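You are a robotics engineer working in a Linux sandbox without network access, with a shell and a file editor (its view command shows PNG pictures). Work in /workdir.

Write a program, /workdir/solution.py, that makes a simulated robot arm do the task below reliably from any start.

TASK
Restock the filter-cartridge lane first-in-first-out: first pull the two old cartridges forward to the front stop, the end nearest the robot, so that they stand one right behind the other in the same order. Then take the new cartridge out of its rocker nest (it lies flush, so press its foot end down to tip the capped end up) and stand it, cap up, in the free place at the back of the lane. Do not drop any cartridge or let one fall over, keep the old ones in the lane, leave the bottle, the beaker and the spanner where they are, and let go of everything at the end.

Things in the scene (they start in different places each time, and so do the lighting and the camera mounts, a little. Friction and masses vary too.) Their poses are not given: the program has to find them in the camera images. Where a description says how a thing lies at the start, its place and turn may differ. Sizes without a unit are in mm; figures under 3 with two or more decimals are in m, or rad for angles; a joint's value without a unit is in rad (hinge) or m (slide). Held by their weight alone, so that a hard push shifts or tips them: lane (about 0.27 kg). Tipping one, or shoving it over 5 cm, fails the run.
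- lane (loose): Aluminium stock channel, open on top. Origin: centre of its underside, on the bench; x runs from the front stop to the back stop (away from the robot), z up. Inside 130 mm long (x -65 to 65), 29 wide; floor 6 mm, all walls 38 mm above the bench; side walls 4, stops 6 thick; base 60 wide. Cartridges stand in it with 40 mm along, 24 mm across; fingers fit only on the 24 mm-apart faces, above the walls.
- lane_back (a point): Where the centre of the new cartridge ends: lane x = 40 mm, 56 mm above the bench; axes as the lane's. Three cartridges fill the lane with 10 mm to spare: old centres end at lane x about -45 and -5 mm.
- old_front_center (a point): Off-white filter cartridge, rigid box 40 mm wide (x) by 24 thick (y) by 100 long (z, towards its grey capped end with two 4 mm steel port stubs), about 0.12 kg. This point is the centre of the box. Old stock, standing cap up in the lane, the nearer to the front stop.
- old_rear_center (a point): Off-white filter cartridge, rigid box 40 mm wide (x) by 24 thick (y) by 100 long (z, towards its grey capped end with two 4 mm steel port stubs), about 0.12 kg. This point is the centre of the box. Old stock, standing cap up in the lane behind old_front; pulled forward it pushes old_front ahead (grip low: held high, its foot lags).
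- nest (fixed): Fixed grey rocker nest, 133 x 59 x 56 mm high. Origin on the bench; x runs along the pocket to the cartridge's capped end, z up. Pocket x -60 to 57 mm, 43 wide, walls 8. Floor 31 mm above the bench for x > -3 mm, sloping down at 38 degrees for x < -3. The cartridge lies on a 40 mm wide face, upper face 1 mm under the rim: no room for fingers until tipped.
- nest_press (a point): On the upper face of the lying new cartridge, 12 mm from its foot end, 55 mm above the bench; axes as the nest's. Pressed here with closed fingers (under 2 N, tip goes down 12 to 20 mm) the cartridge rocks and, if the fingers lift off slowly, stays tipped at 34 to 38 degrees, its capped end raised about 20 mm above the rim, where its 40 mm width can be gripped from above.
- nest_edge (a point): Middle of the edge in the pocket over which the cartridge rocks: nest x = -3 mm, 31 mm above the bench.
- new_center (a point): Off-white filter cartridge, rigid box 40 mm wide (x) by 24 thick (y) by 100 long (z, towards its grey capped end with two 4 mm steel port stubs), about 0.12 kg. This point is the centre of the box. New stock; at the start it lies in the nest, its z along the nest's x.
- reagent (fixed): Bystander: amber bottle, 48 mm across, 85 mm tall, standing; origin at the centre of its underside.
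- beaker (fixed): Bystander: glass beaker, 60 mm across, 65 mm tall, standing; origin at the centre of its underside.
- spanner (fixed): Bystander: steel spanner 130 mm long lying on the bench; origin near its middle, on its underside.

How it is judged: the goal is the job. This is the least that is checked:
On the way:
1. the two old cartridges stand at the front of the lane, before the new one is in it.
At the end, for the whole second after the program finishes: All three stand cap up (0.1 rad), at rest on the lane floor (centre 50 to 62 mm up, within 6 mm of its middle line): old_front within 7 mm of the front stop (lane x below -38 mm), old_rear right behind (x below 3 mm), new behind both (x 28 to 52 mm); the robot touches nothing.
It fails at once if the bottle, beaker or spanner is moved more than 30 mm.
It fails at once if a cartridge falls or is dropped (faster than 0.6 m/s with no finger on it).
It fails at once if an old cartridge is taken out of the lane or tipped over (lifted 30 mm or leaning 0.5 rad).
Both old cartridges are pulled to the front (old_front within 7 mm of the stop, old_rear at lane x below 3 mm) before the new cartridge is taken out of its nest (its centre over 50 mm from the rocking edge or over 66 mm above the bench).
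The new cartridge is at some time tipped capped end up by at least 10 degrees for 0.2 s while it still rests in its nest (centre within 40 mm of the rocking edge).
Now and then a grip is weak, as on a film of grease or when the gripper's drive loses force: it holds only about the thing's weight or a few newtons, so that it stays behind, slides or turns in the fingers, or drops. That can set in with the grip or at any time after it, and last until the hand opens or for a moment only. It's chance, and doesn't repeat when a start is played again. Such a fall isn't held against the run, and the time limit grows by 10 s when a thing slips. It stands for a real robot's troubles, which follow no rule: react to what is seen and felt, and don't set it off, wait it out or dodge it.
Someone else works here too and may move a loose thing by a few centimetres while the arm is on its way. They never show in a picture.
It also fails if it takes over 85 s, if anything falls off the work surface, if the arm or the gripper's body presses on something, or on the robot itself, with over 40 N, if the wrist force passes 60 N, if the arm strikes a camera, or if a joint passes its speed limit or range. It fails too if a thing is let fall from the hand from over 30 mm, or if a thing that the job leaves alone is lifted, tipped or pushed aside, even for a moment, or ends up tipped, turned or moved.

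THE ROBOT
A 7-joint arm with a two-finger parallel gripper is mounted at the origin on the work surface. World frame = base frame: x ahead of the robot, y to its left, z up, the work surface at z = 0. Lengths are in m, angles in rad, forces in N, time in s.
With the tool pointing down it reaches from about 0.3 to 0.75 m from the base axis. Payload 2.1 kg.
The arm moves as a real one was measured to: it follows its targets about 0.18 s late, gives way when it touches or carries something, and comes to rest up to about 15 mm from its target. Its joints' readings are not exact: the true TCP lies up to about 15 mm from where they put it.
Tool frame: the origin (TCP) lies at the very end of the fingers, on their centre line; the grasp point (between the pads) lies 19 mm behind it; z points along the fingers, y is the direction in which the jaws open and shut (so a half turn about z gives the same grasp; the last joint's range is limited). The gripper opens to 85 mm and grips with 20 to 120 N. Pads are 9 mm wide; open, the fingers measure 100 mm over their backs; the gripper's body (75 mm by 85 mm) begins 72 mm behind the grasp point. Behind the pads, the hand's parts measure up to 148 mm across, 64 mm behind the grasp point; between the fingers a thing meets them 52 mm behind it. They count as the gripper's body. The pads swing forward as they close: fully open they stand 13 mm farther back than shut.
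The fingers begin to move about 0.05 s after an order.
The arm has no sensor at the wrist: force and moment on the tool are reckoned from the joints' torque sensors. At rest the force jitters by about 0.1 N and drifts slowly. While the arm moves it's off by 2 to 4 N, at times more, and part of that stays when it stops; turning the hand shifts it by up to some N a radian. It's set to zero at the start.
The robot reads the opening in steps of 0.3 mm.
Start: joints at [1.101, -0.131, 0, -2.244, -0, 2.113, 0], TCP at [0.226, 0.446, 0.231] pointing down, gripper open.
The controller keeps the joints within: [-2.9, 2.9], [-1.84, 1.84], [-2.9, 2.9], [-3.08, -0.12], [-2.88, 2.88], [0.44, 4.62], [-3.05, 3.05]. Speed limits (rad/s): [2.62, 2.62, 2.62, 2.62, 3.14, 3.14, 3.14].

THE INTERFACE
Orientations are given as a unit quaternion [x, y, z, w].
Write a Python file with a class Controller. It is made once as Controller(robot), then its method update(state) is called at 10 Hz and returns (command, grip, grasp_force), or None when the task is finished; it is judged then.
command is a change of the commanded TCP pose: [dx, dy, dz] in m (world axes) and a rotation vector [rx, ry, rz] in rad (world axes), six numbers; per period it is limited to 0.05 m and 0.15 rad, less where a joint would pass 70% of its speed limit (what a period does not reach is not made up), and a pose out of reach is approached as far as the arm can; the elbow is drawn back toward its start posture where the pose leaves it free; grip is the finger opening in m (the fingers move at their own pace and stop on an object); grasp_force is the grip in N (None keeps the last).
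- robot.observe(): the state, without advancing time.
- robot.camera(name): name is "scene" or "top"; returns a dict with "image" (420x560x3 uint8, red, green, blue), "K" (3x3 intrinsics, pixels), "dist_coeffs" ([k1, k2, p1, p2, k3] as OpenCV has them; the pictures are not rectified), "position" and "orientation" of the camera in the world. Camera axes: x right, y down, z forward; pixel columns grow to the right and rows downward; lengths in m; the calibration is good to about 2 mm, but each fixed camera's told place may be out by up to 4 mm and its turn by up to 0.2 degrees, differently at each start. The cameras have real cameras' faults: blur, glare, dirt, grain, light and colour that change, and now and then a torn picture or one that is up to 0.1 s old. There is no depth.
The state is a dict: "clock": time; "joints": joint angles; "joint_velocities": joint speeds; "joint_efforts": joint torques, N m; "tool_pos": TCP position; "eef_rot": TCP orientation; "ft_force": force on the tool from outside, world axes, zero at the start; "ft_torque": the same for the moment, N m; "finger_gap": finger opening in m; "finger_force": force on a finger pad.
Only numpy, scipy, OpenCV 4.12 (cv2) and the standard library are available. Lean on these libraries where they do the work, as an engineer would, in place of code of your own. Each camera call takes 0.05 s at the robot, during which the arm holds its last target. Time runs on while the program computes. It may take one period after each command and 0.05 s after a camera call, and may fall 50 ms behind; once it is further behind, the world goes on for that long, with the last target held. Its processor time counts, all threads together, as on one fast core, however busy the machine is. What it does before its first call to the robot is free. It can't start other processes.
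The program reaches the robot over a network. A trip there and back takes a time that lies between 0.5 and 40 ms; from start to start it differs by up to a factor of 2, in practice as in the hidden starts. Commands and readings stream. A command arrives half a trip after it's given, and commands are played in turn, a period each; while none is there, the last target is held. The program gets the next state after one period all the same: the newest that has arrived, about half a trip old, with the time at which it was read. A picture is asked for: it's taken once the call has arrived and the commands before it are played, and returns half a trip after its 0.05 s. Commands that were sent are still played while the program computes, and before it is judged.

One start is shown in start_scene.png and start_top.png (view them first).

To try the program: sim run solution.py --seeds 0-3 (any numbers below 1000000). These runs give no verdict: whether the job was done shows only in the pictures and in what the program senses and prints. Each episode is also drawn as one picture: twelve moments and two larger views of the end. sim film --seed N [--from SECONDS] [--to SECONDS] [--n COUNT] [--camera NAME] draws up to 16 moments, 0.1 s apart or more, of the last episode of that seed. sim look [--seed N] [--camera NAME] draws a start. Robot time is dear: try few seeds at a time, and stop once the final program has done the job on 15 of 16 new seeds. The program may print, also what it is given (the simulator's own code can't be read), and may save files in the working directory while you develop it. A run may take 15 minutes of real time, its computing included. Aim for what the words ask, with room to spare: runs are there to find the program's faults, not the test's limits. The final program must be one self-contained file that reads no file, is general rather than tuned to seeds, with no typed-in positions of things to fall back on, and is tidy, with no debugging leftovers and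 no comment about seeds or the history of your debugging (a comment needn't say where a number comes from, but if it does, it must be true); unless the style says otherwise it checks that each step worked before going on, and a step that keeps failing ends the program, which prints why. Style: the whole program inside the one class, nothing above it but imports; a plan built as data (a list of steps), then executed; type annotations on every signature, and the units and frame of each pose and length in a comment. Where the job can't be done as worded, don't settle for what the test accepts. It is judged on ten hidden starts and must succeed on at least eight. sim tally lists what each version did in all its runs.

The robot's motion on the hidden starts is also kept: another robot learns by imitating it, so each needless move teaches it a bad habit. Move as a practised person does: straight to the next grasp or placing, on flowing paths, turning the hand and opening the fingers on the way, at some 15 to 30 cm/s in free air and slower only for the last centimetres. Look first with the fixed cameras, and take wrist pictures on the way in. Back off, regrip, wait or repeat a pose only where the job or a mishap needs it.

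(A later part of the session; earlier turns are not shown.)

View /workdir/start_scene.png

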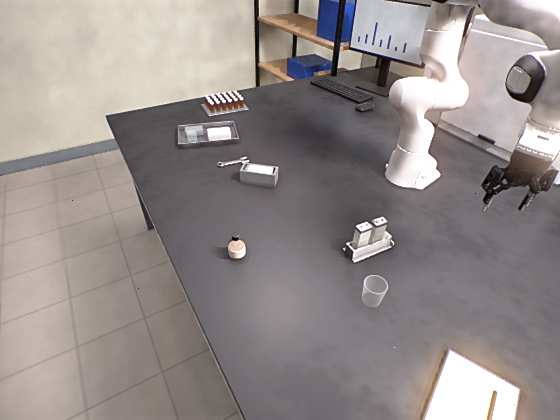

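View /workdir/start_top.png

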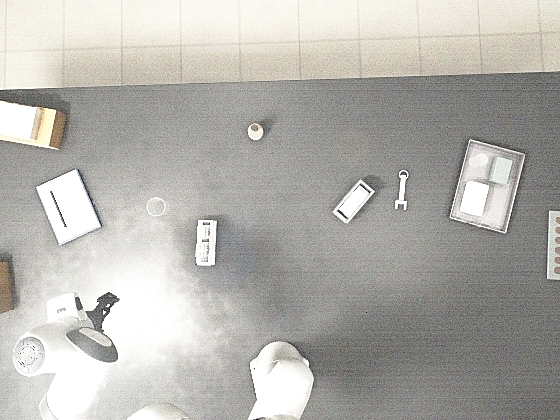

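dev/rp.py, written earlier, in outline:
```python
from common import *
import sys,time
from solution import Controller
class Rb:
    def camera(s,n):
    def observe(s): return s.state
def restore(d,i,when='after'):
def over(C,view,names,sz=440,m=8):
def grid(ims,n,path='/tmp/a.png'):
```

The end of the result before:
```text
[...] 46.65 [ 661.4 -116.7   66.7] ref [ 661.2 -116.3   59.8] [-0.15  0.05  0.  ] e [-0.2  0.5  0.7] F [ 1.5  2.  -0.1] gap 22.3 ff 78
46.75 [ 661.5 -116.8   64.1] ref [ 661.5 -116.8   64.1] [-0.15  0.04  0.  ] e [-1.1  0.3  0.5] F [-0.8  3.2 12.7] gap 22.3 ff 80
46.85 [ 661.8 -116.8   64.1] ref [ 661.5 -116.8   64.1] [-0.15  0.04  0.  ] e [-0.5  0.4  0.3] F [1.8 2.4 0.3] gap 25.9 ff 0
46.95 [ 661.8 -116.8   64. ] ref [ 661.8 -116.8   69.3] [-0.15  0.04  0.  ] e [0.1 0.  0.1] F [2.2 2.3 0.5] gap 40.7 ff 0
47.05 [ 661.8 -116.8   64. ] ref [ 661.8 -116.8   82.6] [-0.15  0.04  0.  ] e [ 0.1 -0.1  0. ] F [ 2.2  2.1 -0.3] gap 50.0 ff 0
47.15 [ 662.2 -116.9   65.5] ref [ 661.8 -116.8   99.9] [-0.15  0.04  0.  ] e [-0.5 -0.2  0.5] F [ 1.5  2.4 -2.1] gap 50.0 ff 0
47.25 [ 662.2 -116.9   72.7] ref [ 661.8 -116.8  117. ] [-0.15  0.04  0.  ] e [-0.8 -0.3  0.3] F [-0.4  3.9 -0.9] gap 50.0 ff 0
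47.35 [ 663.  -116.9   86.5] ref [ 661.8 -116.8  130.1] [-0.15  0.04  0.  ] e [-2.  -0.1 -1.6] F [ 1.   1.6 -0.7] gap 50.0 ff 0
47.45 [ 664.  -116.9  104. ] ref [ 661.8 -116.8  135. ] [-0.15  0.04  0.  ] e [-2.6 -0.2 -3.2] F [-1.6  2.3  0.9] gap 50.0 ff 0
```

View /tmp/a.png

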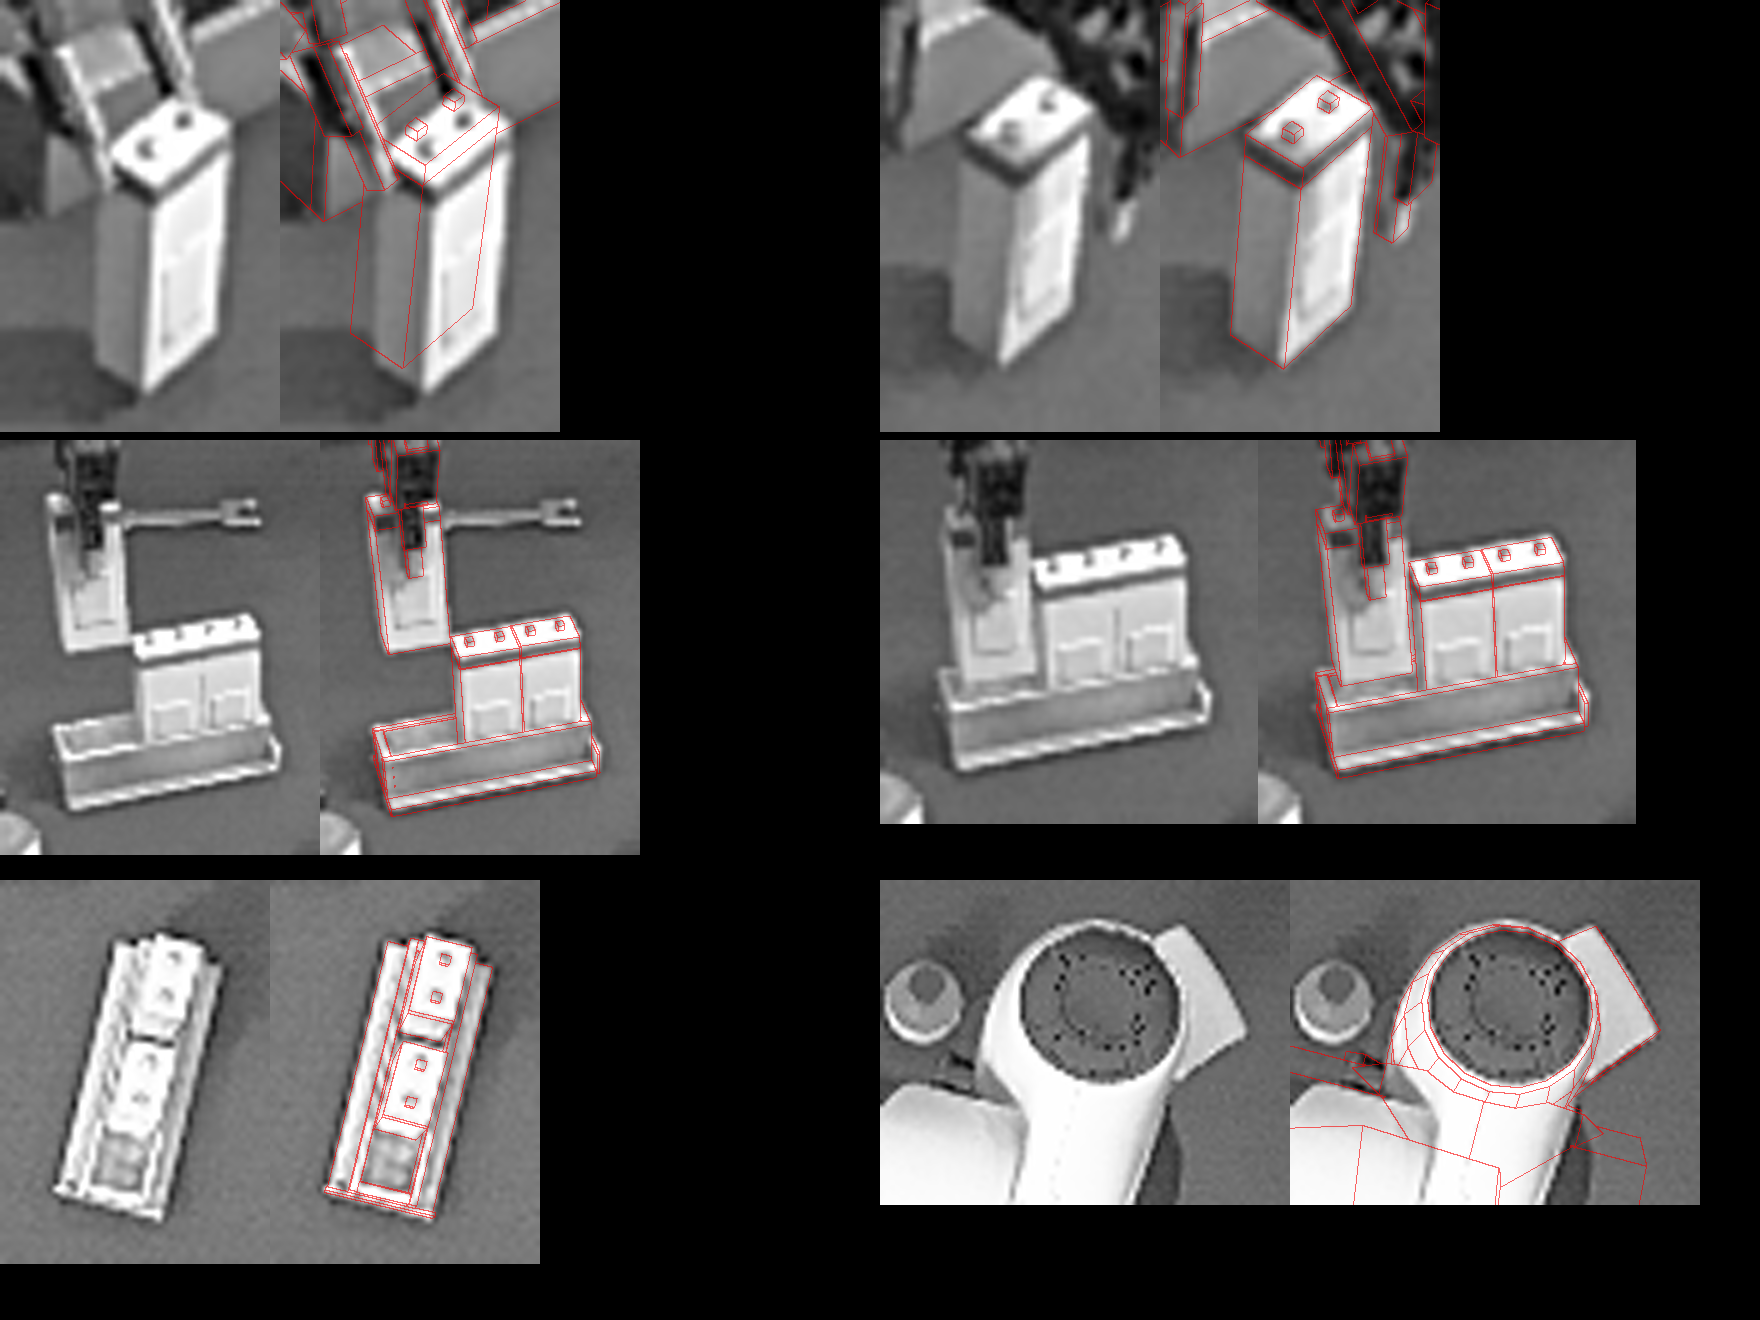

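```bash
cd /workdir/dev; export OMP_NUM_THREADS=1 OPENBLAS_NUM_THREADS=1; python3 -c "
from rp import *
np.set_printoptions(suppress=True,linewidth=200)
d=run(10)
for a,b in ((36.2,36.9),(38,38.5),(40.9,41.5),(42.6,43.2),(44.2,44.8),(46.4,46.9)):
    for s,c,ref,H,e,tr in d['log']:
        if a<s['clock']<b:
            R=H[:3,:3]; foot=H[:3,3]+R[:,2]*.058
            print('%.2f'%s['clock'],(foot*1e3).round(1),Controller._aim_of(H)[3:].round(3),s['ft_force'].round(1),s['ft_torque'].round(2))
    print()
for i in (0,1,2,9,10,14,15):
    C,v,L=restore(d,i);print(i,C.pose['lane'][:3,3]*1e3,C._yaw(C.pose['lane']),C._apply(C.pose['lane'],(.04,0,0))*1e3,np.sqrt(np.diag(C.cov)[C.SLOT['lane']])*1e3, C.pose['hand'][:3,3]*1e3)
"
```

```text
36.28 [ 663.7 -113.    51.8] [-0.22   0.008 -0.001] [ 0.6  1.1 -0.5] [-0.21  0.26 -0.06]
36.38 [ 663.7 -113.3   41.2] [-0.22   0.007 -0.   ] [ 1.8  1.6 -0.4] [-0.31  0.4  -0.05]
36.48 [ 664.4 -113.8   37.9] [-0.218  0.005 -0.002] [-2.7  0.1  7.4] [0.41 1.6  0.28]
36.58 [ 664.3 -113.8   37.8] [-0.217  0.003 -0.002] [-3.2  0.4  9.9] [0.25 1.41 0.08]
36.68 [ 664.3 -113.7   37.7] [-0.219  0.003 -0.003] [-3.6 -0.4 12.5] [0.26 1.52 0.13]
36.78 [ 663.9 -113.4   38.7] [-0.219  0.005 -0.001] [ 1.3  0.3 -0.1] [-0.18  0.38  0.11]
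36.88 [ 663.5 -113.5   41.5] [-0.215  0.003 -0.001] [ 0.7 -0.5 -0.4] [-0.03  0.23  0.16]

38.05 [ 661.6 -114.8   45.6] [-0.203  0.02   0.006] [-0.1  2.8 -1.6] [-0.28 -0.06 -0.44]
38.15 [ 661.8 -114.1   42. ] [-0.195  0.021  0.007] [ 0.2  1.2 -0.6] [-0.18  0.08 -0.15]
38.25 [ 663.  -113.    37.7] [-0.191  0.022  0.005] [-3.8 -0.4 20.7] [-0.45  1.53 -0.01]
38.35 [ 663.4 -113.2   37.7] [-0.19   0.021  0.004] [-3.7  2.2  5.9] [ 0.17  1.24 -0.17]
38.45 [ 662.9 -113.    38.6] [-0.19   0.021  0.005] [ 0.2  0.7 -2.4] [ 0.01 -0.14 -0.1 ]

40.98 [ 663.  -113.2   41.6] [-0.197  0.025  0.   ] [ 1.8  1.6 -1. ] [-0.28  0.34 -0.01]
41.08 [ 663.7 -113.5   37.7] [-0.197  0.025 -0.002] [-1.3  1.3  6.5] [-0.1   1.11 -0.01]
41.17 [ 663.9 -113.6   37.6] [-0.197  0.026 -0.002] [-2.2  1.   8.2] [-0.05  0.98 -0.08]
41.27 [ 664.1 -113.6   37.4] [-0.198  0.026 -0.003] [-3.   0.9 11.4] [ 0.12  1.37 -0.01]
41.38 [ 663.7 -113.5   38.4] [-0.198  0.026 -0.003] [ 0.   0.  -1.9] [-0.   -0.   -0.01]
41.48 [ 663.3 -113.3   41. ] [-0.197  0.027 -0.002] [ 1.2  0.6 -2.9] [ 0.08 -0.05  0.05]

42.61 [ 662.6 -113.4   44.1] [-0.2    0.028 -0.006] [ 1.3  2.2 -0.7] [-0.29  0.18 -0.2 ]
42.71 [ 661.9 -113.2   41.8] [-0.201  0.028 -0.007] [-0.1  0.9 -0.3] [-0.17  0.12 -0.14]
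42.81 [ 661.8 -112.9   38.1] [-0.201  0.029 -0.006] [ 1.9  1.7 -0.1] [-0.24  0.32 -0.  ]
42.91 [ 662.4 -113.    37.3] [-0.202  0.029 -0.008] [-2.9  1.3  9.4] [0.14 1.55 0.04]
43.01 [ 662.4 -113.    37.3] [-0.202  0.03  -0.008] [-2.3  1.5 10.4] [0.09 1.54 0.02]
43.11 [ 662.1 -112.9   38.2] [-0.202  0.03  -0.007] [ 1.9  1.6 -0.5] [-0.3   0.37 -0.02]

44.23 [ 662.4 -110.1   46.4] [-0.186  0.038 -0.002] [ 0.8 -0.1  1.4] [-0.3   0.41  0.1 ]
44.33 [ 661.5 -110.6   44. ] [-0.183  0.039  0.001] [ 0.3  2.6 -1.5] [-0.27  0.   -0.34]
44.42 [ 661.3 -110.6   41. ] [-0.178  0.04   0.003] [ 2.4  1.3 -1.2] [-0.18  0.26  0.08]
44.52 [ 662.3 -110.3   37.5] [-0.176  0.041  0.001] [-2.8  0.3 10.6] [-0.14  0.58 -0.13]
44.62 [ 662.8 -110.4   37.4] [-0.176  0.041 -0.   ] [-2.6  1.   5. ] [ 0.02  0.61 -0.18]
44.73 [ 662.6 -110.4   38.2] [-0.176  0.041  0.   ] [ 0.8  0.9 -2.1] [-0.1   0.02 -0.05]

46.45 [ 661.5 -114.3   17. ] [-0.154  0.044  0.003] [ 1.7  1.6 -1. ] [-0.24  0.21 -0.01]
46.55 [ 661.5 -114.2   12.4] [-0.154  0.044  0.003] [ 0.6  2.  -1.1] [-0.28  0.1  -0.2 ]
46.65 [ 661.6 -114.2    8.7] [-0.154  0.044  0.003] [ 1.5  2.  -0.1] [-0.39  0.31 -0.11]
46.75 [ 661.8 -114.3    6.2] [-0.154  0.044  0.003] [-0.8  3.2 12.7] [ 0.05  1.   -0.08]
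46.85 [ 662.1 -114.3    6.1] [-0.154  0.044  0.002] [1.8 2.4 0.3] [-0.27  0.21 -0.13]

0 [ 625.5837 -107.4573    0.    ] -0.21672867039280638 [ 664.648  -116.0587    0.    ] [2.0707 1.8554 0.     0.     0.     5.4745] [-0. -0.  0.]
1 [ 624.5222 -108.4216    0.    ] -0.21707308561196303 [ 663.5834 -117.0365    0.    ] [0.9386 1.3926    nan 0.        nan 6.0546] [-0.12   -0.09    0.0852]
2 [ 624.8737 -107.4       0.    ] -0.22057523872253762 [ 663.9046 -116.1516    0.    ] [0.9984 1.4254    nan 0.        nan 8.8888] [0.0366 0.299  0.0363]
9 [ 625.5213 -106.5792    0.    ] -0.22162974135737307 [ 664.5429 -115.372     0.    ] [0.7335 1.2402    nan 0.        nan 6.9102] [ 0.0099 -0.4342 -0.509 ]
10 [ 625.6126 -106.2339    0.    ] -0.22064813261945923 [ 664.6429 -114.9884    0.    ] [0.7119 1.2186    nan 0.        nan 6.3174] [-0.1379 -0.5102 -0.2673]
14 [ 625.696  -105.5371    0.    ] -0.22030635566384918 [ 664.7293 -114.2782    0.    ] [0.6603 1.1833    nan 0.        nan 5.6741] [-0.4322 -0.4499 -0.1221]
15 [ 625.7722 -105.341     0.    ] -0.21910403303689258 [ 664.8159 -114.0352    0.    ] [0.6542 1.1774    nan 0.        nan 5.5819] [-0.6141 -0.211  -0.222 ]
<string>:12: RuntimeWarning: invalid value encountered in sqrt
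```

```bash
cd /workdir/dev; export OMP_NUM_THREADS=1 OPENBLAS_NUM_THREADS=1; cat bias.py common.py; ls ../data; python3 -c "
from rp import *
np.set_printoptions(suppress=True,linewidth=200)
for sd in range(2,12):
    d=run(sd);C,v,L=restore(d,len(d['looks'])-1);La=C.pose['lane'];pz=1
    for s,c,ref,H,e,tr in d['log']:
        foot=H[:3,3]+H[:3,2]*.058
        if s['clock']>20 and s['finger_force']>40 and s['finger_gap']<.03 and foot[2]<.042<=pz:
            W=C._pose_of(ref);f2=W[:3,3]+W[:3,2]*.058
            print(sd,'%.1f'%s['clock'],((foot-f2)@La[:3,:3]*1e3).round(1),'yaw',round(C._aim_of(H)[3]-ref[3],3),(La[:2,3]).round(2))
        pz=foot[2]
    print([e for e in d['events'] if 'touch' in e][-1],[np.round(L['after']['pose']['lane'][1,3]*1e3,1) for L in d['looks'] if 'after' in L])
"
```

```text
from rp import *
# lane pose from one scene picture alone against the two-camera start fit
def test(cls=None):
  out=[]
  for i in range(16):
    d=load(i);r=Rb();r.state=d['state'];r.shots=[(c,s) for c in('top','scene') for s in d[c]];r.n={};C=(cls or Controller)(r);C.state=r.state
    list(C._survey());v=C._pictures(('scene',));L=C.pose['lane'];old=[C.pose[k][1,3] for k in('front','rear')]
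    C.cov*=0;C._loosen('lane',(.004,.004,0,0,0,.03))
    for k in('front','rear'):C._loosen(k,(.004,.002,0,0,0,.04))
    for _ in range(2):P=C.cov.copy();C._register(v,[C._family('lane')],5);C.cov=P
    D=np.linalg.inv(L)@C.pose['lane'];out.append(np.r_[C._apply(D,(.04,0,0))[:2]-(.04,0),C._yaw(D),old]*1e3)
  out=np.array(out);print(out.T.round(1));print(out.mean(0),out.std(0))
if __name__=='__main__':
  test()
  class B(Controller):
    def _thing_shapes(s):
        t=super()._thing_shapes();t['lane'][0]['material']='base';return t
  B.SHADES={**B.SHADES,'base':1.}
  test(B)
import pickle,numpy as np,cv2
from scipy.spatial.transform import Rotation as R
def load(i): return pickle.load(open('/workdir/data/s%02d.pkl'%i,'rb'))
def proj(c,P):
    Rm=R.from_quat(c['orientation']).as_matrix()
    P=(np.asarray(P,float).reshape(-1,3)-c['position'])@Rm
    return cv2.projectPoints(P,np.zeros(3),np.zeros(3),c['K'],c['dist_coeffs'])[0][:,0]
def back(c,uv,z):
    Rm=R.from_quat(c['orientation']).as_matrix()
    n=cv2.undistortPoints(np.array([[uv]],float),c['K'],c['dist_coeffs'])[0,0]
    d=Rm@np.r_[n,1]; return c['position']+d*(z-c['position'][2])/d[2]
def crop(im,uv,h=40,s=5):
    p=cv2.getRectSubPix(im.astype(np.uint8),(2*h,2*h),(round(uv[0])-.5,round(uv[1])-.5))
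    return cv2.resize(p,None,fx=s,fy=s,interpolation=cv2.INTER_CUBIC)[...,::-1]
k=2240/2212
LANE=[(289,160),(772,200),(1401,190),(1867,182),(322,588),(795,633),(1396,584),(1847,650),(279,1008),(781,1049),(1402,995),(1952,1050),(209,1471),(792,1462),(1301,1406),(2008,1452)]
NEST=[(215,183),(837,181),(1305,162),(1977,172),(201,596),(842,600),(1294,620),(1948,621),(220,1043),(853,1003),(1350,1029),(1874,1062),(333,1455),(869,1415),(1447,1448),(1874,1466)]
def rough(i,L):
    u,v=L[i]; return back(load(i)['top'][0],(u*k%560,v*k%420),0.04)
DH=[(0,.333,0),(0,0,-np.pi/2),(0,.316,np.pi/2),(.0825,0,np.pi/2),(-.0825,.384,-np.pi/2),(0,0,np.pi/2),(.088,0,np.pi/2)]
def fk(q):
    T=np.eye(4);out=[]
    for (a,d,al),t in zip(DH,q):
        ca,sa,c,s=np.cos(al),np.sin(al),np.cos(t),np.sin(t)
        T=T@np.array([[c,-s,0,a],[s*ca,c*ca,-sa,-d*sa],[s*sa,c*sa,ca,d*ca],[0,0,0,1]]);out.append(T)
    return out
def jac(q,p):
    return np.array([np.r_[np.cross(T[:3,2],p-T[:3,3]),T[:3,2]] for T in fk(q)]).T
np.set_printoptions(suppress=True,linewidth=200,precision=4)
def plot(series,t,path,w=1800,h=200):
    ims=[]
    for S in series:
        im=np.full((h,w,3),255,np.uint8);S=np.atleast_2d(S);lo,hi=S.min(),S.max()+1e-9
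        y=lambda v:(h-10-(v-lo)/(hi-lo)*(h-20))
        x=lambda v:(v-t[0])/(t[-1]-t[0])*(w-1)
        cv2.line(im,(0,int(y(0))),(w,int(y(0))),(180,180,180))
        for k in range(int(t[0])+1,int(t[-1])+1): cv2.line(im,(int(x(k)),0),(int(x(k)),h),(220,220,220));cv2.putText(im,str(k),(int(x(k)),h-2),0,.35,(0,0,0))
        for s,c in zip(S,[(0,0,255),(0,150,0),(255,0,0),(0,0,0)]): cv2.polylines(im,[np.c_[x(t),y(s)].astype(np.int32)],False,c,1,16)
        cv2.putText(im,'%.3g..%.3g'%(lo,hi),(2,14),0,.5,(0,0,0));im[-1]=0;ims.append(im)
    cv2.imwrite(path,np.vstack(ims))
ex2.pkl
ex_0.4595.pkl
run1.pkl
run10.pkl
run11.pkl
run2.pkl
run3.pkl
run4.pkl
run5.pkl
run6.pkl
run7.pkl
run8.pkl
run9.pkl
s00.pkl
s01.pkl
s02.pkl
s03.pkl
s04.pkl
s05.pkl
s06.pkl
s07.pkl
s08.pkl
s09.pkl
s10.pkl
s11.pkl
s12.pkl
s13.pkl
s14.pkl
s15.pkl
2 27.1 [-0.3 -1.5 14.3] yaw 0.001 [ 0.56 -0.09]
27.9   touch [ 0.1 -0.4 -0.1] [np.float64(-92.9), np.float64(-95.2), np.float64(-94.6), np.float64(-94.1), np.float64(-93.7), np.float64(-93.8), np.float64(-93.9), np.float64(-93.8)]
3 24.5 [-0.3  0.1 13.6] yaw 0.002 [0.57 0.22]
25.3   touch [ 0.1  0.1 -0.4] [np.float64(218.2), np.float64(216.7), np.float64(216.6), np.float64(216.7), np.float64(217.6), np.float64(217.6), np.float64(217.5), np.float64(217.2)]
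4 28.2 [ 0.   1.3 14.3] yaw 0.002 [ 0.63 -0.18]
29.1   touch [ 0.4  0.  -1.4] [np.float64(-174.5), np.float64(-175.8), np.float64(-177.9), np.float64(-177.8), np.float64(-177.5), np.float64(-177.9), np.float64(-178.3), np.float64(-178.5)]
5 28.4 [ 0.1 -0.1 13.5] yaw -0.003 [0.46 0.08]
29.1   touch [ 0.7 -0.  -0. ] [np.float64(78.3), np.float64(77.7), np.float64(78.0), np.float64(78.2), np.float64(78.2), np.float64(78.3), np.float64(78.7), np.float64(78.9), np.float64(78.8), np.float64(78.9)]
6 26.6 [-0.2  1.4 14.6] yaw 0.001 [ 0.64 -0.09]
27.5   touch [ 0.4  0.8 -1.8] [np.float64(-84.5), np.float64(-84.3), np.float64(-84.5), np.float64(-84.5), np.float64(-85.0), np.float64(-85.0), np.float64(-85.3), np.float64(-85.9)]
7 23.2 [-0.4 -0.8 14.1] yaw 0.001 [0.4  0.27]
23.9   touch [-0.2 -0.4 -0.9] [np.float64(271.3), np.float64(270.9), np.float64(270.7), np.float64(270.8), np.float64(271.6), np.float64(271.5), np.float64(272.0), np.float64(271.7)]
8 35.6 [ 0.7  0.5 16.8] yaw 0.003 [ 0.6  -0.05]
36.4   touch [ 0.3 -0.1 -0.1] [np.float64(-55.4), np.float64(-55.4), np.float64(-55.2), np.float64(-55.4), np.float64(-55.5), np.float64(-55.2), np.float64(-54.8), np.float64(-54.7), np.float64(-54.3), np.float64(-54.3)]
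9 27.6 [-0.3  0.7 16. ] yaw -0.003 [0.47 0.13]
28.4   touch [-0.4  0.   0. ] [np.float64(131.9), np.float64(129.0), np.float64(129.2), np.float64(129.7), np.float64(130.0), np.float64(131.4), np.float64(131.2), np.float64(131.3), np.float64(131.4)]
10 36.4 [-0.5  1.8 15.3] yaw 0.001 [ 0.63 -0.11]
10 38.2 [-0.  -0.  -4.4] yaw 0.0 [ 0.63 -0.11]
10 41.0 [ 0.1  0.1 15.2] yaw 0.0 [ 0.63 -0.11]
10 42.7 [-0.3 -0.7 14.1] yaw 0.002 [ 0.63 -0.11]
10 44.4 [-1.  -0.8 13.1] yaw -0.002 [ 0.63 -0.11]
10 46.0 [ 0.3 -1.  13.6] yaw -0.001 [ 0.63 -0.11]
46.8   touch [ 0.4 -0.5 -0.1] [np.float64(-107.5), np.float64(-108.4), np.float64(-107.4), np.float64(-107.4), np.float64(-107.4), np.float64(-107.4), np.float64(-107.2), np.float64(-106.7), np.float64(-106.6), np.float64(-106.2), np.float64(-106.1), np.float64(-105.8), np.float64(-105.7), np.float64(-105.5), np.float64(-105.3)]
11 35.0 [-0.4 -0.1 14.4] yaw -0.002 [ 0.46 -0.07]
35.8   touch [-0.2  0.1 -0.2] [np.float64(-73.2), np.float64(-73.4), np.float64(-73.1), np.float64(-72.6), np.float64(-72.9), np.float64(-72.9), np.float64(-73.0), np.float64(-73.1), np.float64(-73.2), np.float64(-73.0), np.float64(-72.7)]
```

```bash
cd /workdir/dev; export OMP_NUM_THREADS=1 OPENBLAS_NUM_THREADS=1; cat off.py; python3 -c "
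from rp import *
np.set_printoptions(suppress=True,linewidth=220)
for sd in range(2,12):
    d=run(sd);C,v,L=restore(d,len(d['looks'])-1);La=C.pose['lane']
    t0=[L['before']['state']['clock'] for L in d['looks'] if L['before']['parent']['new']=='hand' and L['before']['held']<.03][0]
    o=[];q=[]
    for s,c,ref,H,e,tr in d['log']:
        if t0-.7<s['clock']<t0+1.9:
            foot=H[:3,3]+H[:3,2]*.058;p=C._apply(np.linalg.inv(La),foot);W=C._pose_of(ref);f2=C._apply(np.linalg.inv(La),W[:3,3]+W[:3,2]*.058)
            o.append([p[2],p[1],f2[1],*(s['joints'][[0,2,4]])])
    o=np.array(o)*1e3;o[:,3:]-=o[-1,3:];print(sd)
    for r in o.T: print(''.join('%6.1f'%x for x in r))
"
```

```text
from plant import *
import sys;sys.path.insert(0,'/workdir')
from solution import Controller
from multiprocessing import Pool
KQ=np.array([40,30,50,25,35,25,10.]);DQ=np.array([4.7,6,5.3,6,3,2.5,1.4]);F0=np.array([.62,1.0,.52,1.1,1.0,.41,.5])
LO=np.array([-2.9,-1.84,-2.9,-3.08,-2.88,.44,-3.05]);HI=np.array([2.9,1.84,2.9,-.12,2.88,4.62,3.05]);VM=np.array([2.62]*4+[3.14]*3)*.07
def one(seed):
    rng=np.random.default_rng(seed);sg=rng.choice([-1,1]);yy=lambda s:rng.uniform(.06,.27)*s
    class C(Controller):
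        def _survey(s):
            s.known|={'lane','nest','front','rear','new'};s.pose['scene']=s._tf((.99,.7,.75));s.room=lambda p:np.linalg.norm(p-(.73,.04),axis=1)-.03
            s.pose['lane']=s._tf((rng.uniform(.4,.66),yy(sg),0),(0,0,rng.uniform(-.3,.3)));s.pose['nest']=s._tf((rng.uniform(.42,.66),yy(-sg),0),(0,0,rng.uniform(-.7,.7)))
            s.pose['front']=s._tf((-.015,0,.056));s.pose['rear']=s._tf((.04,0,.056));s.pose['new']=s._rocked(0)
            if len(sys.argv)>1:
                s.pose['front']=s._tf((-.045,0,.056));s.pose['rear']=s._tf((-.005,0,.056));s.parent['new']=None
                s.pose['new']=s._tf((rng.uniform(.42,.64),0,.012),(0,0,rng.uniform(0,6.3)))@s._tf(rotvec=(np.pi/2,0,0))
            yield from ()
        def _look(s,*a): s._anchor();s.wait=3
        def _free_spot(s): s.spot=super()._free_spot();return s.spot
    c=C(None);c.wait=0;q=Q0.copy();v=q*0;f=q*0;qc=q.copy();old=q.copy();F=F0*np.exp(rng.normal(0,.2,7));B=rng.normal(0,.15,7);gap=.085;t=0;dl=rng.uniform(.05,.09);h=.0125
    sat=0;Q=[];E=[];Fz=0;clear=1;swing=1
    while t<70:
        p,r=tcp(q);ff=0
        st=dict(clock=t,joints=q.copy(),joint_velocities=v+rng.normal(0,.003,7),tool_pos=p,eef_rot=r.as_quat(),ft_force=np.array([0,0,Fz])+rng.normal(0,.7,3),finger_gap=gap,finger_force=80)
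        if c.wait: c.wait-=1;cmd=(np.zeros(6),c.gap,0)
        else: cmd=c.update(st)
        if cmd is None: break
        E.append(np.abs(c.error));prev=old;old=qc;n=ik(qc,cmd[0],.085);d=(n-qc).clip(-VM,VM);n2=(qc+d).clip(LO,HI);sat+=np.abs(n2-n).max();qc=n2
        w=0
        if 'new' in c.known:
            N=c._where('new');H=c._where('hand');rel=np.linalg.inv(N)@H
            if np.linalg.norm(rel[:3,3])<.06 and p[2]>0 and abs(rel[0,3])<.015 and abs(rel[1,3])<.012 and rel[2,3]>-.01: w=.0365 if abs(rel[0,1])>.7 else .022
            if np.linalg.norm(c._where('rear')[:2,3]-p[:2])<.06 and p[2]<.1 and not c.held: w=.022
            if c.held: w=gap
            if c.parent['new'] is None and gap>.07 and N[2,2]>.9:
                P=c._apply(rel,[(x,y*gap/2,-z) for x in(-.0045,.0045) for y in(-1,1) for z in np.linspace(.01,.07,7)]);swing=min(swing,np.linalg.norm(np.maximum(np.abs(P)-(.02,.012,.054),0),axis=1).min())
            c.shapes['hand']=c._hand_shape() if hasattr(c,'spot') and c.parent['new']!='lane' and (c.held>.03 or not c.held) else []
            if c.shapes['hand']:
                P=c._apply(np.linalg.inv(c._where('lane')),c._outline(('hand','new')));clear=min(clear,np.linalg.norm(np.maximum(np.abs(P-(-.025,0,.055))-(.04,.012,.055),0),axis=1).min())
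        gap+=np.clip(max(cmd[1],w)-gap,-.015,.015)
        T=fk(q)[-1];Jf=jac(q,T[:3,3]+.107*T[:3,2]);J=jac(q,p);K=np.diag(KQ)+Jf.T@np.diag([400]*3+[15]*3)@Jf;D=np.diag(DQ)+Jf.T@np.diag([41]*3+[2.1]*3)@Jf
        Mi=np.linalg.inv(mass(q)+np.eye(7)*.16+h*D);dg=1/np.diag(Mi);q0=q.copy()
        foot=1
        if c.held and c.parent['new']=='hand' and c._where('new')[2,2]>.9:
            c.state=st;N=c._where('new');foot=N[2,3]-.05-(.006 if np.linalg.norm(N[:2,3]-c.pose['lane'][:2,3])<.06 else 0)
        elif c.held and c.parent['new']=='hand' and abs(c._where('new')[2,2])<.1: c.state=st;foot=c._where('new')[2,3]-.012
        for j in range(8):
            ph=((j+1)*h-dl)/.1;x=old+(old-prev)*ph if ph<0 else old+(qc-old)*ph
            pen=-(foot+J[2]@(q-q0));Fz=max(0,8000*pen-150*J[2]@v) if pen>0 else 0
            vf=v+h*Mi@(K@(x-q)+B-D@v+J[2]*Fz)
            for _ in range(3): f=np.clip(f-.6*(vf+h*Mi@f)*dg/h,-F,F)
            v=vf+h*Mi@f;q=q+h*v
        Q.append(q);t+=.1
    Q=np.array(Q);E=np.array(E)
    return '%d t %.1f sat %.2f emax %.0f %.0f q4 %.2f..%.2f q6 %.2f q7 %.2f..%.2f clear %.0f swing %.0f lane %s nest %s spot %s'%(seed,t,sat,E[:,:3].max()*1e3,E[:,3:].max()*1e3,Q[:,3].min(),Q[:,3].max(),Q[:,5].max(),Q[:,6].min(),Q[:,6].max(),clear*1e3,swing*1e3,c.pose['lane'][:2,3].round(2),c.pose['nest'][:2,3].round(2),c.spot[0] if hasattr(c,'spot') else None)
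for s in Pool(4).map(one,range(32)):print(s)
2
 117.9 118.2 118.0 117.9 117.8 117.5 117.7 117.0 113.8 106.8  95.4  81.1  66.1  52.5  42.4  35.6  30.4  25.8  21.4  16.6  11.9   8.0   6.6
  -1.0   0.8   2.0   2.0   0.9  -1.2   0.1   0.3  -0.4  -1.5  -1.7  -1.1  -0.3  -0.4  -1.1  -1.6  -1.5  -1.0  -0.4  -0.2  -0.4  -0.5  -0.4
  -0.1  -0.1  -0.1  -0.1  -0.1  -0.7  -0.1  -0.1  -0.1  -0.1  -0.1  -0.1  -0.1  -0.1  -0.1  -0.1  -0.1  -0.1  -0.1  -0.1  -0.1  -0.1  -0.1
 115.9 111.4 106.8 101.9  96.7  91.8  84.3  79.0  69.6  60.4  52.8  46.8  41.8  36.5  30.8  25.3  20.5  16.8  13.4  10.0   6.4   3.0   0.0
-125.6-118.7-112.3-107.7-103.9 -99.8 -88.1 -82.8 -74.6 -66.8 -58.9 -50.7 -43.4 -37.2 -32.0 -27.1 -22.2 -17.5 -13.2  -9.4  -6.0  -2.9   0.0
  16.5  16.5  16.5  16.5  14.9   8.2  -0.3  -0.3  -0.3  -0.3  -0.3  -0.3  -0.3  -0.3  -0.2  -0.0  -0.0  -0.0  -0.0  -0.0  -0.0  -0.0   0.0
3
 123.7 124.0 124.0 124.4 125.3 125.6 124.9 123.9 119.6 112.0 101.2  87.4  72.2  58.0  47.6  41.0  36.2  31.8  27.3  22.4  17.7  13.9  12.3
 -24.2  -9.8  -3.1  -1.5  -0.8  -0.1   0.1   0.1   0.1  -0.1   0.1   0.6   0.8   0.8   0.7   0.5   0.4   0.4   0.6   0.8   0.8   0.6   0.6
   0.6   0.6   0.6   0.6   0.6   0.2   0.5   0.5   0.5   0.5   0.5   0.5   0.5   0.5   0.5   0.5   0.5   0.5   0.5   0.5   0.5   0.5   0.5
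 -11.4   3.0   9.2   9.4   9.4   9.4   9.4   9.4   9.4   9.4   9.4   9.4   9.4   8.9   7.4   5.3   3.5   2.3   1.8   1.5   1.1   0.6   0.0
 -30.0 -21.3 -17.0 -15.0 -14.4 -13.6 -11.9 -11.9 -11.8 -11.6 -11.0 -10.2  -9.6  -8.7  -7.1  -5.5  -3.9  -2.6  -1.7  -1.0  -0.6  -0.3   0.0
   5.8   1.5   0.0  -0.0  -0.0  -0.0   0.0   0.0   0.0   0.0   0.0   0.0  -0.0   0.0   0.0   0.0   0.0   0.0   0.0   0.0   0.0   0.0   0.0
4
 118.1 118.7 118.6 118.3 118.1 117.8 117.9 117.5 114.7 107.5  96.2  82.1  67.2  53.5  43.3  36.6  31.5  27.0  22.3  17.5  12.8
   1.2   3.0   3.9   2.1  -0.2   2.1   3.7   2.6   0.1   0.4   1.8   2.5   2.2   1.9   1.8   1.5   1.0   1.1   1.5   1.6   1.2
   0.8   0.8   0.8   0.8   0.8   1.1   0.2   0.2   0.2   0.2   0.2   0.2   0.2   0.2   0.2   0.2   0.2   0.2   0.2   0.2   0.2
  81.3  79.8  76.5  71.9  66.9  61.3  48.0  47.4  45.6  40.2  32.0  24.7  19.2  15.2  13.6  13.5  12.9  10.7   6.5   2.4   0.0
-103.0 -99.1 -94.4 -90.0 -85.5 -79.1 -60.4 -60.3 -58.9 -51.9 -40.6 -31.1 -24.6 -19.9 -17.5 -16.3 -14.8 -11.7  -7.0  -2.6   0.0
  35.0  35.0  34.3  28.4  21.0  18.6  18.6  16.2   9.2   8.1   8.1   8.1   8.1   8.1   8.1   6.1   2.5   1.6   1.6   1.6   0.0
5
 127.5 127.8 127.1 125.6 124.8 125.6 125.8 124.7 120.8 113.8 103.1  89.1  73.9  59.9  49.6  43.0  38.0  33.4  28.8  24.0  19.4  15.8  14.4
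  -1.6  -0.3  -0.4  -0.7  -0.5   0.6   0.6   0.3  -0.3  -0.5  -0.0   0.5   0.5   0.1  -0.1  -0.2  -0.2  -0.3  -0.2  -0.1  -0.1  -0.3  -0.1
   0.2   0.2   0.2   0.2   0.2   0.2  -0.1  -0.1  -0.1  -0.1  -0.1  -0.1  -0.1  -0.1  -0.1  -0.1  -0.1  -0.1  -0.1  -0.1  -0.1  -0.1  -0.1
  13.0  13.9  13.9  13.9  13.9  13.9  13.9  13.9  13.9  13.9  13.9  13.9  13.9  13.3  11.9  10.3   8.6   7.2   5.8   4.4   3.0   1.4   0.0
 -24.4 -17.8 -15.9 -15.2 -14.3 -13.4 -13.0 -13.0 -13.0 -13.0 -13.0 -13.0 -13.0 -12.7 -11.7 -10.4  -8.9  -7.4  -5.7  -4.1  -2.6  -1.3   0.0
 -13.6 -16.3 -16.5 -16.5 -16.5 -16.5 -16.5 -16.5 -16.5 -16.4 -13.9  -9.6  -7.2  -6.4  -5.1  -3.4  -2.4  -2.1  -1.8  -1.1  -0.6  -0.3   0.0
6
 118.0 117.2 117.4 118.9 120.3 119.1 117.8 117.6 116.1 110.0  98.7  84.1  68.8  55.2  45.4  39.1  34.0  29.3  24.5  19.7  15.2
   9.5   3.3   0.5   0.2   1.2   2.1   1.7   2.4   3.2   3.2   2.8   2.6   2.6   2.9   2.8   1.9   1.4   1.6   2.0   2.0   1.5
   0.5   0.5   0.5   0.5   0.5   1.3   0.5   0.5   0.5   0.5   0.5   0.5   0.5   0.5   0.5   0.5   0.5   0.5   0.5   0.5   0.5
  77.5  67.1  62.4  59.2  56.2  53.2  46.8  45.1  42.3  38.8  34.1  28.1  22.2  17.7  15.2  13.6  11.2   7.0   2.7   0.4   0.0
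 -77.3 -77.3 -77.0 -74.3 -70.1 -65.8 -59.8 -57.3 -52.8 -47.7 -41.8 -34.9 -27.6 -21.5 -17.9 -15.5 -12.8  -8.0  -3.2  -0.6   0.0
  12.3  14.9  15.1  15.1  15.1  15.1  15.1  15.1  14.5  12.2  10.5  10.5  10.5  10.5   9.2   4.8   2.0   1.9   1.9   1.9   0.0
7
 118.5 118.8 118.5 118.6 119.1 119.4 119.0 118.2 114.6 107.0  95.7  82.0  67.4  53.8  43.7  36.9  31.7  27.1  22.6  17.9  13.3   9.7   7.1
 -23.7 -11.5  -5.6  -3.3  -1.9   0.1   0.0  -0.1  -0.2  -0.6  -0.5  -0.2   0.0  -0.1  -0.4  -0.3   0.0   0.2  -0.0  -0.4  -0.5  -0.4  -0.1
   0.1   0.1   0.1   0.1   0.1   0.3   0.5   0.5   0.5   0.5   0.5   0.5   0.5   0.5   0.5   0.5   0.5   0.5   0.5   0.5   0.5   0.5  -0.1
 -55.5 -40.0 -30.8 -26.5 -24.3 -23.3 -22.6 -22.6 -22.6 -22.2 -21.3 -20.0 -18.5 -17.0 -15.5 -13.4 -11.0  -8.7  -6.9  -5.4  -3.8  -2.0   0.0
   5.2  18.0  23.0  23.4  23.4  23.4  23.4  23.4  23.4  23.4  23.4  22.9  21.1  18.6  16.0  13.9  12.1  10.2   7.9   5.4   3.3   1.6   0.0
  29.4  27.5  26.3  26.3  26.3  26.3  26.3  25.9  23.1  20.3  17.2  14.2  11.7   9.3   7.2   5.6   4.4   3.6   2.7   1.5   0.6   0.2   0.0
8
 117.0 117.1 117.0 117.0 117.1 117.5 117.4 116.9 113.6 106.5  95.3  81.3  66.3  52.4  42.1  38.0  36.7  30.5  21.5  13.5   8.9
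   0.3   1.8   2.5   2.0  -0.2  -0.8   0.6   0.6   0.8   0.8   1.0   1.4   1.7   1.6   1.3   0.7  -0.0  -0.0  -0.1  -0.1  -0.0
  -0.2  -0.2  -0.2  -0.2  -0.2  -0.3   0.1   0.1   0.1   0.1   0.1   0.1   0.1   0.1   0.1   0.1   0.1   0.1   0.1   0.1   0.1
  91.1  86.6  82.8  79.2  75.6  72.0  61.9  59.5  54.4  47.6  40.5  33.8  27.6  21.8  16.4  12.1   7.7   4.5   2.6   1.2   0.0
-103.2 -96.6 -91.8 -89.0 -86.5 -82.9 -68.6 -66.3 -61.5 -54.4 -46.1 -37.6 -29.6 -22.6 -17.0 -12.9  -9.4  -6.1  -3.7  -1.7   0.0
  13.6  13.6  13.6  12.8   6.8   0.6  -0.0  -0.0  -0.0  -0.0  -0.0  -0.0  -0.0  -0.0  -0.0  -0.0  -0.0  -0.0  -0.0  -0.0   0.0
9
 117.1 117.4 117.3 117.1 117.1 117.6 117.7 117.2 114.0 106.7  95.2  81.0  66.2  52.7  42.6  37.7  35.0  28.6  20.4  13.6   9.3   7.4   7.1
  -4.8  -2.7  -2.4  -2.1  -1.7  -0.1  -0.1  -0.2  -0.2  -0.2  -0.0   0.2   0.4   0.8   1.0   0.6  -0.1   0.1   0.2   0.2   0.2   0.1   0.1
  -0.2  -0.2  -0.2  -0.2  -0.2  -0.1  -0.1  -0.1  -0.1  -0.1  -0.1  -0.1  -0.1  -0.1  -0.1  -0.1  -0.1  -0.1  -0.1  -0.1  -0.1  -0.1  -0.1
  -9.8  -7.3  -6.6  -6.1  -5.3  -4.4  -4.2  -4.2  -4.2  -4.2  -4.2  -4.2  -4.2  -4.2  -4.2  -4.2  -4.2  -3.8  -3.1  -2.6  -1.9  -1.1   0.0
   4.1   5.8   5.8   5.8   5.8   5.8   5.8   5.8   5.8   5.8   5.8   5.8   5.8   5.8   5.8   5.0   3.6   3.5   3.5   3.0   2.1   0.9   0.0
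   4.3   4.3   4.3   4.3   4.3   4.3   4.3   4.3   4.3   4.3   4.3   4.3   4.3   4.3   4.3   3.8   3.8   3.3   1.2   0.2   0.2   0.2   0.0
10
 116.8 117.5 118.0 117.9 117.6 117.3 117.4 116.7 112.8 105.5  94.8  81.1  66.0  51.8  41.2  37.9  37.8  37.7  38.7  41.5  45.2  47.9  49.8  50.0
  -2.0  -1.0   0.8   1.4  -0.7  -1.8  -1.0  -0.7  -0.3   0.3   0.9   1.1   1.0   0.8   0.5   0.1   0.2   0.2   0.4   0.3  -0.1   0.7   1.3   0.4
  -1.5  -1.5  -1.5  -1.5  -1.5  -1.6  -1.3  -1.3  -1.3  -1.3  -1.3  -1.3  -1.3  -1.3  -1.3  -1.3   0.2   0.2   0.2   0.2   0.2   0.2   0.2   0.1
 101.6  96.7  93.2  90.6  87.2  82.0  63.6  62.3  60.3  56.5  50.8  44.2  37.5  31.7  28.4  27.0  26.0  22.9  18.3  16.2  15.8  13.4   7.0   0.0
-125.1-119.2-113.5-109.1-105.2-100.1 -79.8 -78.1 -74.8 -69.1 -61.4 -52.9 -45.0 -38.2 -34.0 -31.8 -29.5 -26.1 -21.5 -18.1 -16.1 -12.5  -5.9   0.0
  44.9  44.9  44.9  42.6  33.3  26.3  26.0  26.0  25.9  25.8  25.8  25.8  25.8  25.8  25.1  21.7  17.5  16.1  15.2   9.4   1.5   0.0   0.0   0.0
11
 116.5 116.6 116.4 116.5 117.0 117.5 117.1 116.2 113.0 106.6  95.7  81.4  66.1  52.3  42.2  35.7  30.6  26.0  21.3  16.5  11.9   8.2
  24.9  10.1   2.4   0.0  -0.6  -0.5  -0.5  -0.8  -1.5  -1.3  -0.1   0.5   0.1  -0.5  -0.7  -0.5  -0.4  -0.4  -0.4  -0.4  -0.4  -0.4
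  -0.5  -0.5  -0.5  -0.5  -0.5  -0.4  -0.4  -0.4  -0.4  -0.4  -0.4  -0.4  -0.4  -0.4  -0.4  -0.4  -0.4  -0.4  -0.4  -0.4  -0.4  -0.4
  96.7  76.7  63.9  59.1  57.7  57.0  51.4  49.9  47.0  43.5  40.2  36.6  32.7  28.4  24.3  20.4  16.9  13.4   9.8   6.3   3.1   0.0
 -45.3 -55.5 -58.1 -58.2 -58.1 -57.8 -52.0 -50.9 -48.8 -45.6 -41.7 -37.5 -33.6 -29.7 -25.8 -21.6 -17.6 -13.9 -10.2  -6.7  -3.2   0.0
 -32.2 -32.2 -32.2 -32.2 -32.2 -32.2 -32.2 -32.2 -32.2 -29.7 -23.1 -17.4 -14.2 -11.4  -8.2  -5.6  -4.4  -3.7  -2.5  -1.1  -0.3   0.0
```

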